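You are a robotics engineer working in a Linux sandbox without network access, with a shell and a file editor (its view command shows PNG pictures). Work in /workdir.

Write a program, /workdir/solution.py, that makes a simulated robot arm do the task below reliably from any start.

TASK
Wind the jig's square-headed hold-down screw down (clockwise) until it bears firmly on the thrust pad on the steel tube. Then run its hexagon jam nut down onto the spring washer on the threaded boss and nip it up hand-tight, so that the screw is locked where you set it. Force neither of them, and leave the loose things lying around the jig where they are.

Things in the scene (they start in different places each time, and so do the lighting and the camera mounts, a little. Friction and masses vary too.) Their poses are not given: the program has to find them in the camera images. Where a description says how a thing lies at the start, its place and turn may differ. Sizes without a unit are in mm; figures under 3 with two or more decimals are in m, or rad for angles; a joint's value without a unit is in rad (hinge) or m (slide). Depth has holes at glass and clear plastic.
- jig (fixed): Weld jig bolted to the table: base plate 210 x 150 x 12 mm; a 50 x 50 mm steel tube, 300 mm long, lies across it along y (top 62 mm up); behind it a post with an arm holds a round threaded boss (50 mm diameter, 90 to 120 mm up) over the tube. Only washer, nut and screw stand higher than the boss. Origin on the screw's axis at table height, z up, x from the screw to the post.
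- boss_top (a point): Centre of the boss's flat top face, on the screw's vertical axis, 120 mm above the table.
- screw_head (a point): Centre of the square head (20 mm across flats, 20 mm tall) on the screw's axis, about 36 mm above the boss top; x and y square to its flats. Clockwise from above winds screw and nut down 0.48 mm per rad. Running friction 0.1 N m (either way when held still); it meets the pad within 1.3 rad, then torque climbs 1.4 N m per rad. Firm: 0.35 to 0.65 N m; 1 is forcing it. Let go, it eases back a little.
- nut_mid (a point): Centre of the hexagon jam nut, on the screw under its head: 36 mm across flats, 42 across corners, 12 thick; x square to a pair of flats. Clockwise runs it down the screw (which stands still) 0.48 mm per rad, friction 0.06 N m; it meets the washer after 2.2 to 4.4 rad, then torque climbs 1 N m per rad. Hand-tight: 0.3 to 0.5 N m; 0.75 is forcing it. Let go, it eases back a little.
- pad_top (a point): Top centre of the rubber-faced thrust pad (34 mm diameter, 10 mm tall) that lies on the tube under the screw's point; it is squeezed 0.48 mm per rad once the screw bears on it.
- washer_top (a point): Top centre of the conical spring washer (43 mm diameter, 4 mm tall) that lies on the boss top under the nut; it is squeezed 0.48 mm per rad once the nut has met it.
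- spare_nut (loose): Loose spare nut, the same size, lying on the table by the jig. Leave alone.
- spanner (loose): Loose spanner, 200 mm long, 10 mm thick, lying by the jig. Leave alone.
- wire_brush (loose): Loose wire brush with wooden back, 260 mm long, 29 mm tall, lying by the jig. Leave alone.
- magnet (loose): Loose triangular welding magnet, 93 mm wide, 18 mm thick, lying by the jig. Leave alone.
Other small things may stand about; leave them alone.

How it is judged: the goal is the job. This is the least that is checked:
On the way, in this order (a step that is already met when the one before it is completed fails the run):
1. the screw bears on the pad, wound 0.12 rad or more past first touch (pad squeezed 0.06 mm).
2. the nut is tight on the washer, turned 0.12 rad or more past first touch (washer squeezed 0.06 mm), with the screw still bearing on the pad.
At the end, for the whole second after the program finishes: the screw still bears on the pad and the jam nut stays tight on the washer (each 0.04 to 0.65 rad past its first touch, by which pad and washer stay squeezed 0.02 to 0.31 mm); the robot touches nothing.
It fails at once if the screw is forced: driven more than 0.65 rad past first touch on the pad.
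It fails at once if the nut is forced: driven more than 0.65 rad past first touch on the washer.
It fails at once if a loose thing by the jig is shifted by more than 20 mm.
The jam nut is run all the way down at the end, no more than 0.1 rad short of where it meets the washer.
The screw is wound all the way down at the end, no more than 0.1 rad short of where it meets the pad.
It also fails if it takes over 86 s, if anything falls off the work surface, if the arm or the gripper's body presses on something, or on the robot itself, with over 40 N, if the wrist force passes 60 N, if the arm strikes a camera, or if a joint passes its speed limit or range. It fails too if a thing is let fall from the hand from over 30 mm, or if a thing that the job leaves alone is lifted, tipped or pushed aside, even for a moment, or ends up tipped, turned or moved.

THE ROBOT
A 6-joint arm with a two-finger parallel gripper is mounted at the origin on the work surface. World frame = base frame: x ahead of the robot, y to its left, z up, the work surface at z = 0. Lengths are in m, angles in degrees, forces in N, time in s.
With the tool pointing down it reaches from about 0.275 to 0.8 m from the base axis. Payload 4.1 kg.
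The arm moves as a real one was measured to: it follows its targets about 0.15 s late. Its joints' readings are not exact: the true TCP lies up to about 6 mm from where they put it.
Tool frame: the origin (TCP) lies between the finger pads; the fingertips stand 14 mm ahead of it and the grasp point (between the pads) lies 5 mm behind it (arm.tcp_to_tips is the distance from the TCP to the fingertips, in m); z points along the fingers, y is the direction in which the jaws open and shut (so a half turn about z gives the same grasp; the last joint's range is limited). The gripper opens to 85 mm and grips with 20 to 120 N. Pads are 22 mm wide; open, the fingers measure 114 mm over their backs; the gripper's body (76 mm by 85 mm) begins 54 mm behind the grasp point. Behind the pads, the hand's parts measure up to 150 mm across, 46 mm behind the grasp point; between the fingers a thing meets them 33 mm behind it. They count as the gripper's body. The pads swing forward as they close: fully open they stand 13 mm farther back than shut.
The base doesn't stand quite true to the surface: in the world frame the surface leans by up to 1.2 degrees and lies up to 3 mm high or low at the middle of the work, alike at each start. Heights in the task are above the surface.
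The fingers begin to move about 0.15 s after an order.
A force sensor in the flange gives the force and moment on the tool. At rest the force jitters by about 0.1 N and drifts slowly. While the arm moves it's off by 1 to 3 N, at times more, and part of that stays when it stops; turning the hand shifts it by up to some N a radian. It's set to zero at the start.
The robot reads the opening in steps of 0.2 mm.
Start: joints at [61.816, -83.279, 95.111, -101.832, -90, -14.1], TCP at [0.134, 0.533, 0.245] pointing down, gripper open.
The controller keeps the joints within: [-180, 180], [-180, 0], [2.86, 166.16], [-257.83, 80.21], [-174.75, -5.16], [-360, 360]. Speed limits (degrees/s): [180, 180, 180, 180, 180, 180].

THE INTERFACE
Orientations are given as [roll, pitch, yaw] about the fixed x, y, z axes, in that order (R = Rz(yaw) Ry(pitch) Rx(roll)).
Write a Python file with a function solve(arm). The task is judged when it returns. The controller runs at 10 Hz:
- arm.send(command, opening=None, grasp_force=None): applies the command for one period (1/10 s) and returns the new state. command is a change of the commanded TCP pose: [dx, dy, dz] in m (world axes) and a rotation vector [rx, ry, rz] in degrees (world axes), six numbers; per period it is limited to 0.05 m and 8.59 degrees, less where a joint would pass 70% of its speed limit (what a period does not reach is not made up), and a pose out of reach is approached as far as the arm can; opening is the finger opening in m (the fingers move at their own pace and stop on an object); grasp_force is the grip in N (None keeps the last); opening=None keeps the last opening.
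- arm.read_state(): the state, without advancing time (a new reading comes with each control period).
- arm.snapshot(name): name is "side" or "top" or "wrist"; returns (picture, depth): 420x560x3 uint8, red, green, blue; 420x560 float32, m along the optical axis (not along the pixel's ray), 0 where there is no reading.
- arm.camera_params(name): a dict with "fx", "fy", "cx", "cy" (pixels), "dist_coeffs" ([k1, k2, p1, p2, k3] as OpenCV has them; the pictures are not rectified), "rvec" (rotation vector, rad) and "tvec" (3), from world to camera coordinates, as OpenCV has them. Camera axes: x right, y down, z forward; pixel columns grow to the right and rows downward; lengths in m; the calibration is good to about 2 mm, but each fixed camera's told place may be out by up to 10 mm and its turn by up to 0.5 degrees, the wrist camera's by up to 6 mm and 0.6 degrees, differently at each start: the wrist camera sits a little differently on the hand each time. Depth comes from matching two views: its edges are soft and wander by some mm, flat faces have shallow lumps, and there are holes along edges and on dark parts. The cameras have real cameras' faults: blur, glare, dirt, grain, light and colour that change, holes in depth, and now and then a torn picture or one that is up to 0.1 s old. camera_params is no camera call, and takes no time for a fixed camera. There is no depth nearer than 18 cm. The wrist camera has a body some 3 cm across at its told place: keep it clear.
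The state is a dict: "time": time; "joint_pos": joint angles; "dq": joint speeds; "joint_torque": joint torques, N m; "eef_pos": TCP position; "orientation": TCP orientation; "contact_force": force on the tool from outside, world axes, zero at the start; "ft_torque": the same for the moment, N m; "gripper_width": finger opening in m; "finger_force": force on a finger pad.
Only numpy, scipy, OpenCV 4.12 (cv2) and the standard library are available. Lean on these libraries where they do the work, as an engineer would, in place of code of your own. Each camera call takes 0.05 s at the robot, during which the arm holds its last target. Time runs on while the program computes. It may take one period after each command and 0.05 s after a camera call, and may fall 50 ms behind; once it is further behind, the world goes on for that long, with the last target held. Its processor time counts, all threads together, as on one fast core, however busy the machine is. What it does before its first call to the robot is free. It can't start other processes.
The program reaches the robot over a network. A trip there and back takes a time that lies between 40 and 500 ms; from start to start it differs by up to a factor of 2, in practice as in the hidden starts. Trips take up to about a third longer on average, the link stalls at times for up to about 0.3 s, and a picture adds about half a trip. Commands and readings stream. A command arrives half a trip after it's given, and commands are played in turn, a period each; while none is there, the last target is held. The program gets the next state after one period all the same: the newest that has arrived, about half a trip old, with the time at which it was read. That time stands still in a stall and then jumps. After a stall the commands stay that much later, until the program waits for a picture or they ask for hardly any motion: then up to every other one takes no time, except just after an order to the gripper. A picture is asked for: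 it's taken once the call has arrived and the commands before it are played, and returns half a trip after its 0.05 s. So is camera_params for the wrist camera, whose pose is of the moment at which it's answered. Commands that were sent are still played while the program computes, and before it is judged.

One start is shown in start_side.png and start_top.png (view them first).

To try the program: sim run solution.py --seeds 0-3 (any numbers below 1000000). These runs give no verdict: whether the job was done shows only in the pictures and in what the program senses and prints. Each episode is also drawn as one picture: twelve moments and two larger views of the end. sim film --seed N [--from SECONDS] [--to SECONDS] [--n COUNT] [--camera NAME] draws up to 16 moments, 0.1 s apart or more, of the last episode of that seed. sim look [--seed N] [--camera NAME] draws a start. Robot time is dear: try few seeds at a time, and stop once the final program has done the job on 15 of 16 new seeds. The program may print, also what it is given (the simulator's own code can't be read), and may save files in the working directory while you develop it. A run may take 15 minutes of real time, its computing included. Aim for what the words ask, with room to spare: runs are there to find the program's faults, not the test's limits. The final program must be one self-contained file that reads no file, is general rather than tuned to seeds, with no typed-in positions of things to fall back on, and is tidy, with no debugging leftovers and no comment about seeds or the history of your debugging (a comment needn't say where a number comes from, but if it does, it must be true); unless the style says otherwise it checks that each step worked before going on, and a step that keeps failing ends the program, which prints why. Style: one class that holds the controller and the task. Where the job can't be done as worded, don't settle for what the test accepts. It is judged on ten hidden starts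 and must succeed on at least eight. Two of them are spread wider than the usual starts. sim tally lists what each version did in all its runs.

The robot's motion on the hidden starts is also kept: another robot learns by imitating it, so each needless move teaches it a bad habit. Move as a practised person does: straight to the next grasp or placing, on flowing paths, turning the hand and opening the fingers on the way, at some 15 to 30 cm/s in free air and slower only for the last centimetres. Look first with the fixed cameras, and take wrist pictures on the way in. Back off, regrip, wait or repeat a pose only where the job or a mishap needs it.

View /workdir/start_side.png

View /workdir/start_top.png

```bash
cd /workdir; ls -la; sim --help; sim run --help; sim film --help; sim look --help; nproc; python3 -c "import matplotlib; print(matplotlib.__version__)"
```

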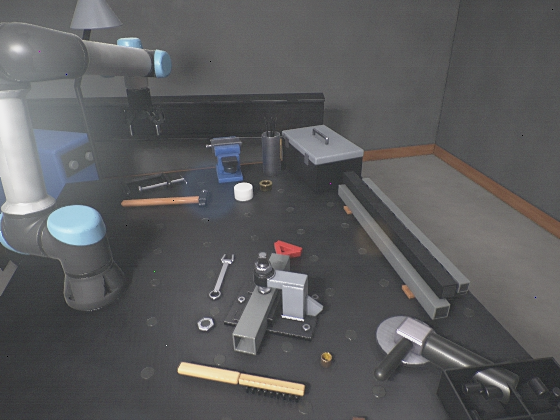

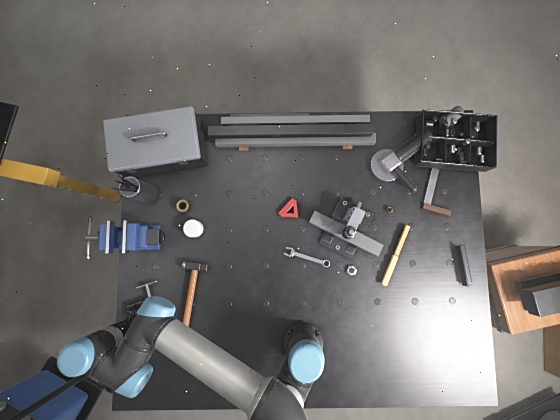

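```text
total 628
drwxr-xr-x  3 agent agent   4096 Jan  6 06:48 .
drwxr-xr-x 23 root  root    4096 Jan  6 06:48 ..
drwxr-xr-x  2 agent agent   4096 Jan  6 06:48 pics
-rw-r--r--  1 agent agent 358298 Jan  1  1970 start_side.png
-rw-r--r--  1 agent agent 266647 Jan  1  1970 start_top.png
usage: sim [-h] {run,look,film,tally} ...

positional arguments:
  {run,look,film,tally}

options:
  -h, --help            show this help message and exit
usage: sim run [-h] [--seeds SEEDS] [--film] program

positional arguments:
  program

options:
  -h, --help     show this help message and exit
  --seeds SEEDS
  --film
usage: sim film [-h] [--seed SEED] [--from START] [--to STOP] [--n N]
                [--camera CAMERA]

options:
  -h, --help       show this help message and exit
  --seed SEED
  --from START
  --to STOP
  --n N
  --camera CAMERA
usage: sim look [-h] [--seed SEED] [--camera CAMERA]

options:
  -h, --help       show this help message and exit
  --seed SEED
  --camera CAMERA
4
Traceback (most recent call last):
  File "<string>", line 1, in <module>
    import matplotlib; print(matplotlib.__version__)
    ^^^^^^^^^^^^^^^^^
ModuleNotFoundError: No module named 'matplotlib'
```

```bash
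cd /workdir; mkdir -p d; cat > p0.py <<'E'
import numpy as np, pickle, time, os
def solve(arm):
    out={}
    s=arm.read_state(); print(s, arm.tcp_to_tips, [a for a in dir(arm) if not a.startswith('_')])
    for n in ['top','side','wrist']:
        out[n]=arm.snapshot(n)+(arm.camera_params(n),)
        print(n,out[n][2],arm.read_state()['time'])
    out['s']=arm.read_state()
    k=len([f for f in os.listdir('d') if f.startswith('a')])
    pickle.dump(out,open('d/a%d_%d.pkl'%(k,int(abs(out['top'][2]['tvec'][0])*1e5)),'wb'))
E
sim run p0.py --seeds 0-5; ls d pics; sim tally
```

```text
seed 0: ran (2.39 s, 0.62 s of it while the program computed)
  peaks (forces smoothed over 0.04 s; joint_speed as a share of its limit): {'wrist_N': 0.02, 'joint_speed': 0.0}
  printed:
    {'time': 0.0, 'joint_pos': array([  61.81618733,  -83.27941552,   95.11145236, -101.83155975,
            -90.00021046,  -14.10163725]), 'dq': array([ 0.0708331 , -0.04711401, -0.18565269, -0.07099026, -0.15826959,
           -0.02173954]), 'joint_torque': array([ 4.65831403e-01, -2.82550533e+01, -2.25856413e+01, -2.54241420e+00,
            1.50773609e-02,  1.85083702e-02]), 'eef_pos': array([0.13381673, 0.53345145, 0.24530186]), 'orientation': array([1.79999912e+02, 5.13989958e-04, 7.59178246e+01]), 'contact_force': array([0., 0., 0.]), 'ft_torque': array([-8.78614086e-05, -1.23623809e-03,  7.47813276e-04]), 'finger_force': 0.0, 'gripper_width': 0.08537600000000001} 0.014 ['Unreachable', 'camera_params', 'read_state', 'send', 'snapshot', 'tcp_to_tips']
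    top {'fx': 304.605, 'fy': 304.605, 'cx': 287.2525, 'cy': 210.51500000000001, 'dist_coeffs': array([0., 0., 0., 0., 0.]), 'rvec': array([ 2.14363897, -2.16569163,  0.13900053]), 'tvec': array([0.06063276, 0.518217  , 1.19160713])} 0.65
    side {'fx': 403.7191666666667, 'fy': 403.7191666666667, 'cx': 279.5, 'cy': 209.5, 'dist_coeffs': array([-0.,  0.,  0.,  0.,  0.]), 'rvec': array([ 2.06550874, -0.18652507,  0.13509818]), 'tvec': array([-0.48902815,  0.16513712,  1.0574624 ])} 0.8667
    wrist {'fx': 377.6033333333334, 'fy': 378.9566666666667, 'cx': 279.5, 'cy': 209.5, 'dist_coeffs': array([-0.06536,  0.06   ,  0.     ,  0.     ,  0.     ]), 'rvec': array([-2.78945996,  0.34504726,  0.05740167]), 'tvec': array([0.00216228, 0.47704807, 0.56039126])} 1.0667
seed 1: ran (2.62 s, 0.92 s of it while the program computed)
  peaks (forces smoothed over 0.04 s; joint_speed as a share of its limit): {'wrist_N': 0.02, 'joint_speed': 0.0}
  printed:
    {'time': 0.0, 'joint_pos': array([  61.81618733,  -83.27941552,   95.11076481, -101.83224729,
            -90.00021046,  -14.10026216]), 'dq': array([-0.04990313,  0.03799661, -0.15990173, -0.00559205,  0.17770164,
            0.13060185]), 'joint_torque': array([  0.47582267, -28.31547041, -22.56283781,  -2.53557189,
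             0.06599064,   0.04298424]), 'eef_pos': array([0.13382013, 0.53345778, 0.24530886]), 'orientation': array([ 1.79999577e+02, -8.19680374e-04,  7.59164495e+01]), 'contact_force': array([0., 0., 0.]), 'ft_torque': array([0.0143287 , 0.00955192, 0.00539921]), 'finger_force': 0.0, 'gripper_width': 0.08537600000000001} 0.014 ['Unreachable', 'camera_params', 'read_state', 'send', 'snapshot', 'tcp_to_tips']
    top {'fx': 304.605, 'fy': 304.605, 'cx': 287.2525, 'cy': 210.51500000000001, 'dist_coeffs': array([0., 0., 0., 0., 0.]), 'rvec': array([ 2.12435659, -2.16813265,  0.14132297]), 'tvec': array([0.08541051, 0.50857105, 1.20669814])} 0.9333
    side {'fx': 403.7191666666667, 'fy': 403.7191666666667, 'cx': 279.5, 'cy': 209.5, 'dist_coeffs': array([-0.,  0.,  0.,  0.,  0.]), 'rvec': array([ 2.07667295, -0.22579203,  0.11330047]), 'tvec': array([-0.48081787,  0.18541297,  1.05511291])} 1.0583
    wrist {'fx': 377.6033333333334, 'fy': 378.9566666666667, 'cx': 279.5, 'cy': 209.5, 'dist_coeffs': array([-0.06536,  0.06   ,  0.     ,  0.     ,  0.     ]), 'rvec': array([-2.78946015,  0.34504717,  0.05740164]), 'tvec': array([0.00216303, 0.47704893, 0.56038858])} 1.2167
seed 2: ran (2.57 s, 0.79 s of it while the program computed)
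  peaks (forces smoothed over 0.04 s; joint_speed as a share of its limit): {'wrist_N': 0.02, 'joint_speed': 0.0}
  printed:
    {'time': 0.0, 'joint_pos': array([  61.81687488,  -83.27941552,   95.11145236, -101.83155975,
            -90.00021046,  -14.10026216]), 'dq': array([-0.07167568, -0.07101141,  0.10021815,  0.06466852,  0.09310258,
           -0.15011978]), 'joint_torque': array([ 4.65996919e-01, -2.83560835e+01, -2.25874419e+01, -2.54333269e+00,
            1.92580240e-02, -3.31096917e-02]), 'eef_pos': array([0.13381033, 0.53345305, 0.24530186]), 'orientation': array([1.79999912e+02, 5.13987848e-04, 7.59171370e+01]), 'contact_force': array([0., 0., 0.]), 'ft_torque': array([-0.00021996,  0.00208165,  0.00156976]), 'finger_force': 0.0, 'gripper_width': 0.08537600000000001} 0.014 ['Unreachable', 'camera_params', 'read_state', 'send', 'snapshot', 'tcp_to_tips']
    top {'fx': 304.605, 'fy': 304.605, 'cx': 287.2525, 'cy': 210.51500000000001, 'dist_coeffs': array([0., 0., 0., 0., 0.]), 'rvec': array([ 2.17787633, -2.14514015,  0.17101693]), 'tvec': array([0.04835282, 0.52364436, 1.21797924])} 0.9
    side {'fx': 403.7191666666667, 'fy': 403.7191666666667, 'cx': 279.5, 'cy': 209.5, 'dist_coeffs': array([-0.,  0.,  0.,  0.,  0.]), 'rvec': array([ 2.10004309, -0.20083948,  0.15094654]), 'tvec': array([-0.5010035 ,  0.1698311 ,  1.05665629])} 1.0417
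    wrist {'fx': 377.6033333333334, 'fy': 378.9566666666667, 'cx': 279.5, 'cy': 209.5, 'dist_coeffs': array([-0.06536,  0.06   ,  0.     ,  0.     ,  0.     ]), 'rvec': array([-2.78945994,  0.34504729,  0.05740174]), 'tvec': array([0.00216183, 0.47705198, 0.56038729])} 1.2417
seed 3: ran (2.16 s, 0.49 s of it while the program computed)
  peaks (forces smoothed over 0.04 s; joint_speed as a share of its limit): {'wrist_N': 0.02, 'joint_speed': 0.0}
  printed:
    {'time': 0.0, 'joint_pos': array([  61.81687488,  -83.27941552,   95.11076481, -101.83155975,
            -89.99952291,  -14.10026216]), 'dq': array([-0.10042874,  0.09445362,  0.00829796,  0.09942335, -0.04718074,
           -0.10911886]), 'joint_torque': array([ 4.27434690e-01, -2.84243175e+01, -2.25978217e+01, -2.49164244e+00,
            4.09997518e-02, -6.52842453e-03]), 'eef_pos': array([0.13380951, 0.53345812, 0.24530766]), 'orientation': array([-1.79999589e+02, -3.20346658e-04,  7.59171370e+01]), 'contact_force': array([0., 0., 0.]), 'ft_torque': array([-0.01128019,  0.00176679,  0.00859917]), 'finger_force': 0.0, 'gripper_width': 0.08537600000000001} 0.014 ['Unreachable', 'camera_params', 'read_state', 'send', 'snapshot', 'tcp_to_tips']
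    top {'fx': 304.605, 'fy': 304.605, 'cx': 287.2525, 'cy': 210.51500000000001, 'dist_coeffs': array([0., 0., 0., 0., 0.]), 'rvec': array([ 2.1888697 , -2.1387116 ,  0.10249246]), 'tvec': array([0.06777335, 0.49753289, 1.23082847])} 0.0917
    side {'fx': 403.7191666666667, 'fy': 403.7191666666667, 'cx': 279.5, 'cy': 209.5, 'dist_coeffs': array([-0.,  0.,  0.,  0.,  0.]), 'rvec': array([ 2.07333427, -0.19672438,  0.14917994]), 'tvec': array([-0.47847372,  0.17026525,  1.03306999])} 0.6917
    wrist {'fx': 377.6033333333334, 'fy': 378.9566666666667, 'cx': 279.5, 'cy': 209.5, 'dist_coeffs': array([-0.06536,  0.06   ,  0.     ,  0.     ,  0.     ]), 'rvec': array([-2.78946004,  0.34504731,  0.05740166]), 'tvec': array([0.00216207, 0.47704973, 0.56038975])} 0.8417
seed 4: ran (1.67 s)
  peaks (forces smoothed over 0.04 s; joint_speed as a share of its limit): {'wrist_N': 0.02, 'joint_speed': 0.0}
  printed:
    {'time': 0.0, 'joint_pos': array([  61.81687488,  -83.27941552,   95.11145236, -101.83155975,
            -90.00021046,  -14.10026216]), 'dq': array([-0.03555629,  0.04856295, -0.06047024, -0.07625903, -0.09327357,
            0.0197917 ]), 'joint_torque': array([ 4.57961818e-01, -2.83918318e+01, -2.25980281e+01, -2.52506158e+00,
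           -2.19463448e-02, -2.51337925e-02]), 'eef_pos': array([0.13381033, 0.53345305, 0.24530186]), 'orientation': array([1.79999912e+02, 5.13987848e-04, 7.59171370e+01]), 'contact_force': array([0., 0., 0.]), 'ft_torque': array([ 0.00200102, -0.00374257,  0.01751339]), 'finger_force': 0.0, 'gripper_width': 0.08537600000000001} 0.014 ['Unreachable', 'camera_params', 'read_state', 'send', 'snapshot', 'tcp_to_tips']
    top {'fx': 304.605, 'fy': 304.605, 'cx': 287.2525, 'cy': 210.51500000000001, 'dist_coeffs': array([0., 0., 0., 0., 0.]), 'rvec': array([ 2.14889895, -2.13109143,  0.13217591]), 'tvec': array([0.07278675, 0.51575075, 1.2060213 ])} 0.0917
    side {'fx': 403.7191666666667, 'fy': 403.7191666666667, 'cx': 279.5, 'cy': 209.5, 'dist_coeffs': array([-0.,  0.,  0.,  0.,  0.]), 'rvec': array([ 2.08254495, -0.14903986,  0.10272425]), 'tvec': array([-0.46688459,  0.16248907,  1.10319431])} 0.2
    wrist {'fx': 377.6033333333334, 'fy': 378.9566666666667, 'cx': 279.5, 'cy': 209.5, 'dist_coeffs': array([-0.06536,  0.06   ,  0.     ,  0.     ,  0.     ]), 'rvec': array([-2.78946008,  0.34504709,  0.05740175]), 'tvec': array([0.00216386, 0.47704793, 0.56038806])} 0.35
seed 5: ran (1.75 s)
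  peaks (forces smoothed over 0.04 s; joint_speed as a share of its limit): {'wrist_N': 0.02, 'joint_speed': 0.0}
  printed:
    {'time': 0.0, 'joint_pos': array([  61.81687488,  -83.27941552,   95.11145236, -101.83224729,
            -90.00021046,  -14.1009497 ]), 'dq': array([ 0.03096811,  0.1914822 , -0.09592875, -0.15415722,  0.04112054,
           -0.02448469]), 'joint_torque': array([ 4.62519179e-01, -2.84762754e+01, -2.26441762e+01, -2.50382577e+00,
           -3.43123137e-02,  2.15290432e-02]), 'eef_pos': array([0.1338118 , 0.5334558 , 0.24530306]), 'orientation': array([ 1.79999745e+02, -1.52843198e-04,  7.59178246e+01]), 'contact_force': array([0., 0., 0.]), 'ft_torque': array([-0.01685473, -0.00592799, -0.00143794]), 'finger_force': 0.0, 'gripper_width': 0.08537600000000001} 0.014 ['Unreachable', 'camera_params', 'read_state', 'send', 'snapshot', 'tcp_to_tips']
    top {'fx': 304.605, 'fy': 304.605, 'cx': 287.2525, 'cy': 210.51500000000001, 'dist_coeffs': array([0., 0., 0., 0., 0.]), 'rvec': array([ 2.14428067, -2.18352803,  0.15286208]), 'tvec': array([0.06691725, 0.50383025, 1.20421346])} 0.1083
    side {'fx': 403.7191666666667, 'fy': 403.7191666666667, 'cx': 279.5, 'cy': 209.5, 'dist_coeffs': array([-0.,  0.,  0.,  0.,  0.]), 'rvec': array([ 2.05750268, -0.22568456,  0.12071492]), 'tvec': array([-0.46797049,  0.20792622,  1.05922275])} 0.2417
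    wrist {'fx': 377.6033333333334, 'fy': 378.9566666666667, 'cx': 279.5, 'cy': 209.5, 'dist_coeffs': array([-0.06536,  0.06   ,  0.     ,  0.     ,  0.     ]), 'rvec': array([-2.78945993,  0.3450472 ,  0.05740175]), 'tvec': array([0.00216122, 0.47705167, 0.56038894])} 0.425
6 run
d:
a0_8541.pkl
a1_6777.pkl
a2_6063.pkl
a3_4835.pkl
a4_7278.pkl
a5_6691.pkl

pics:
version 1, p0.py: 6 runs, on seeds 0-5; peak wrist force 0 N, highest fall 0 mm, largest shift of a thing to be left alone 0 mm
The program as it stands hasn't run.
```

```bash
cd /workdir; cat > v0.py <<'E'
import numpy as np, pickle, glob, cv2
from scipy.spatial.transform import Rotation as Rot
def cloud(d,p):
    K=np.array([[p['fx'],0,p['cx']],[0,p['fy'],p['cy']],[0,0,1]])
    v,u=np.mgrid[:420,:560]
    n=cv2.undistortPoints(np.stack([u,v],-1).reshape(-1,1,2).astype(np.float32),K,p['dist_coeffs']).reshape(420,560,2)
    P=np.dstack([n*d[...,None],d]); R=Rot.from_rotvec(p['rvec']).as_matrix()
    return (P-p['tvec'])@R
if __name__=='__main__':
  rows=[]
  for f in sorted(glob.glob('d/a*')):
    o=pickle.load(open(f,'rb'))
    r=[]
    for n in ['top','side']:
        im,d,p=o[n]; W=cloud(d,p)
        h=cv2.applyColorMap(np.clip((W[...,2]+.02)/.2*255,0,255).astype(np.uint8),cv2.COLORMAP_TURBO); h[d==0]=0
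        sl=(slice(150,310),slice(220,420)) if n=='top' else (slice(210,370),slice(170,370))
        r+= [cv2.resize(x[sl],None,fx=2,fy=2,interpolation=cv2.INTER_NEAREST) for x in (im[...,::-1],h)]
    rows.append(np.hstack(r))
    p=o['wrist'][2]; R=Rot.from_rotvec(p['rvec']).as_matrix(); c=-R.T@p['tvec']; s=o['s']; Rt=Rot.from_euler('xyz',s['orientation'],degrees=True).as_matrix()
    print(Rt.T@(c-s['eef_pos']), (Rt.T@R.T).round(4))
    for n in ['top','side']:
        p=o[n][2]; R=Rot.from_rotvec(p['rvec']).as_matrix(); print(n,-R.T@p['tvec'])
  cv2.imwrite('v.png',np.vstack(rows)); cv2.imwrite('w.png',o['wrist'][0][...,::-1])
E
python3 v0.py
```

View /workdir/v.png

View /workdir/w.png

```text
[ 0.08395735 -0.00211783 -0.12849791] [[-3.000e-04 -9.451e-01 -3.267e-01]
 [ 1.000e+00 -4.000e-04  3.000e-04]
 [-4.000e-04 -3.267e-01  9.451e-01]]
top [0.33858698 0.06804162 1.26601306]
side [ 0.30763234 -0.90975609  0.67567243]
[ 0.08396256 -0.00210059 -0.12850765] [[-3.000e-04 -9.451e-01 -3.267e-01]
 [ 1.000e+00 -4.000e-04  3.000e-04]
 [-4.000e-04 -3.267e-01  9.451e-01]]
top [0.36595569 0.06651201 1.27621452]
side [ 0.28757434 -0.89595214  0.66312271]
[ 0.08395751 -0.00211603 -0.12850062] [[-3.000e-04 -9.451e-01 -3.267e-01]
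 [ 1.000e+00 -4.000e-04  3.000e-04]
 [-4.000e-04 -3.267e-01  9.451e-01]]
top [0.36127302 0.05599943 1.24839842]
side [ 0.30814974 -0.92363533  0.66074733]
[ 0.08395987 -0.00212415 -0.12850971] [[-3.000e-04 -9.451e-01 -3.267e-01]
 [ 1.000e+00 -4.000e-04  3.000e-04]
 [-4.000e-04 -3.267e-01  9.451e-01]]
top [0.35339312 0.08306153 1.27602073]
side [ 0.30471775 -0.90341164  0.6981147 ]
[ 0.0839587  -0.00211904 -0.12850447] [[-3.000e-04 -9.451e-01 -3.267e-01]
 [ 1.000e+00 -4.000e-04  3.000e-04]
 [-4.000e-04 -3.267e-01  9.451e-01]]
top [0.34044185 0.05435425 1.26764706]
side [ 0.32288752 -0.93830985  0.69046352]
[ 0.08395903 -0.00211027 -0.12849532] [[-3.000e-04 -9.451e-01 -3.267e-01]
 [ 1.000e+00 -4.000e-04  2.000e-04]
 [-4.000e-04 -3.267e-01  9.451e-01]]
top [0.35074082 0.07860061 1.25668441]
side [ 0.28835796 -0.9134763   0.68307633]
```

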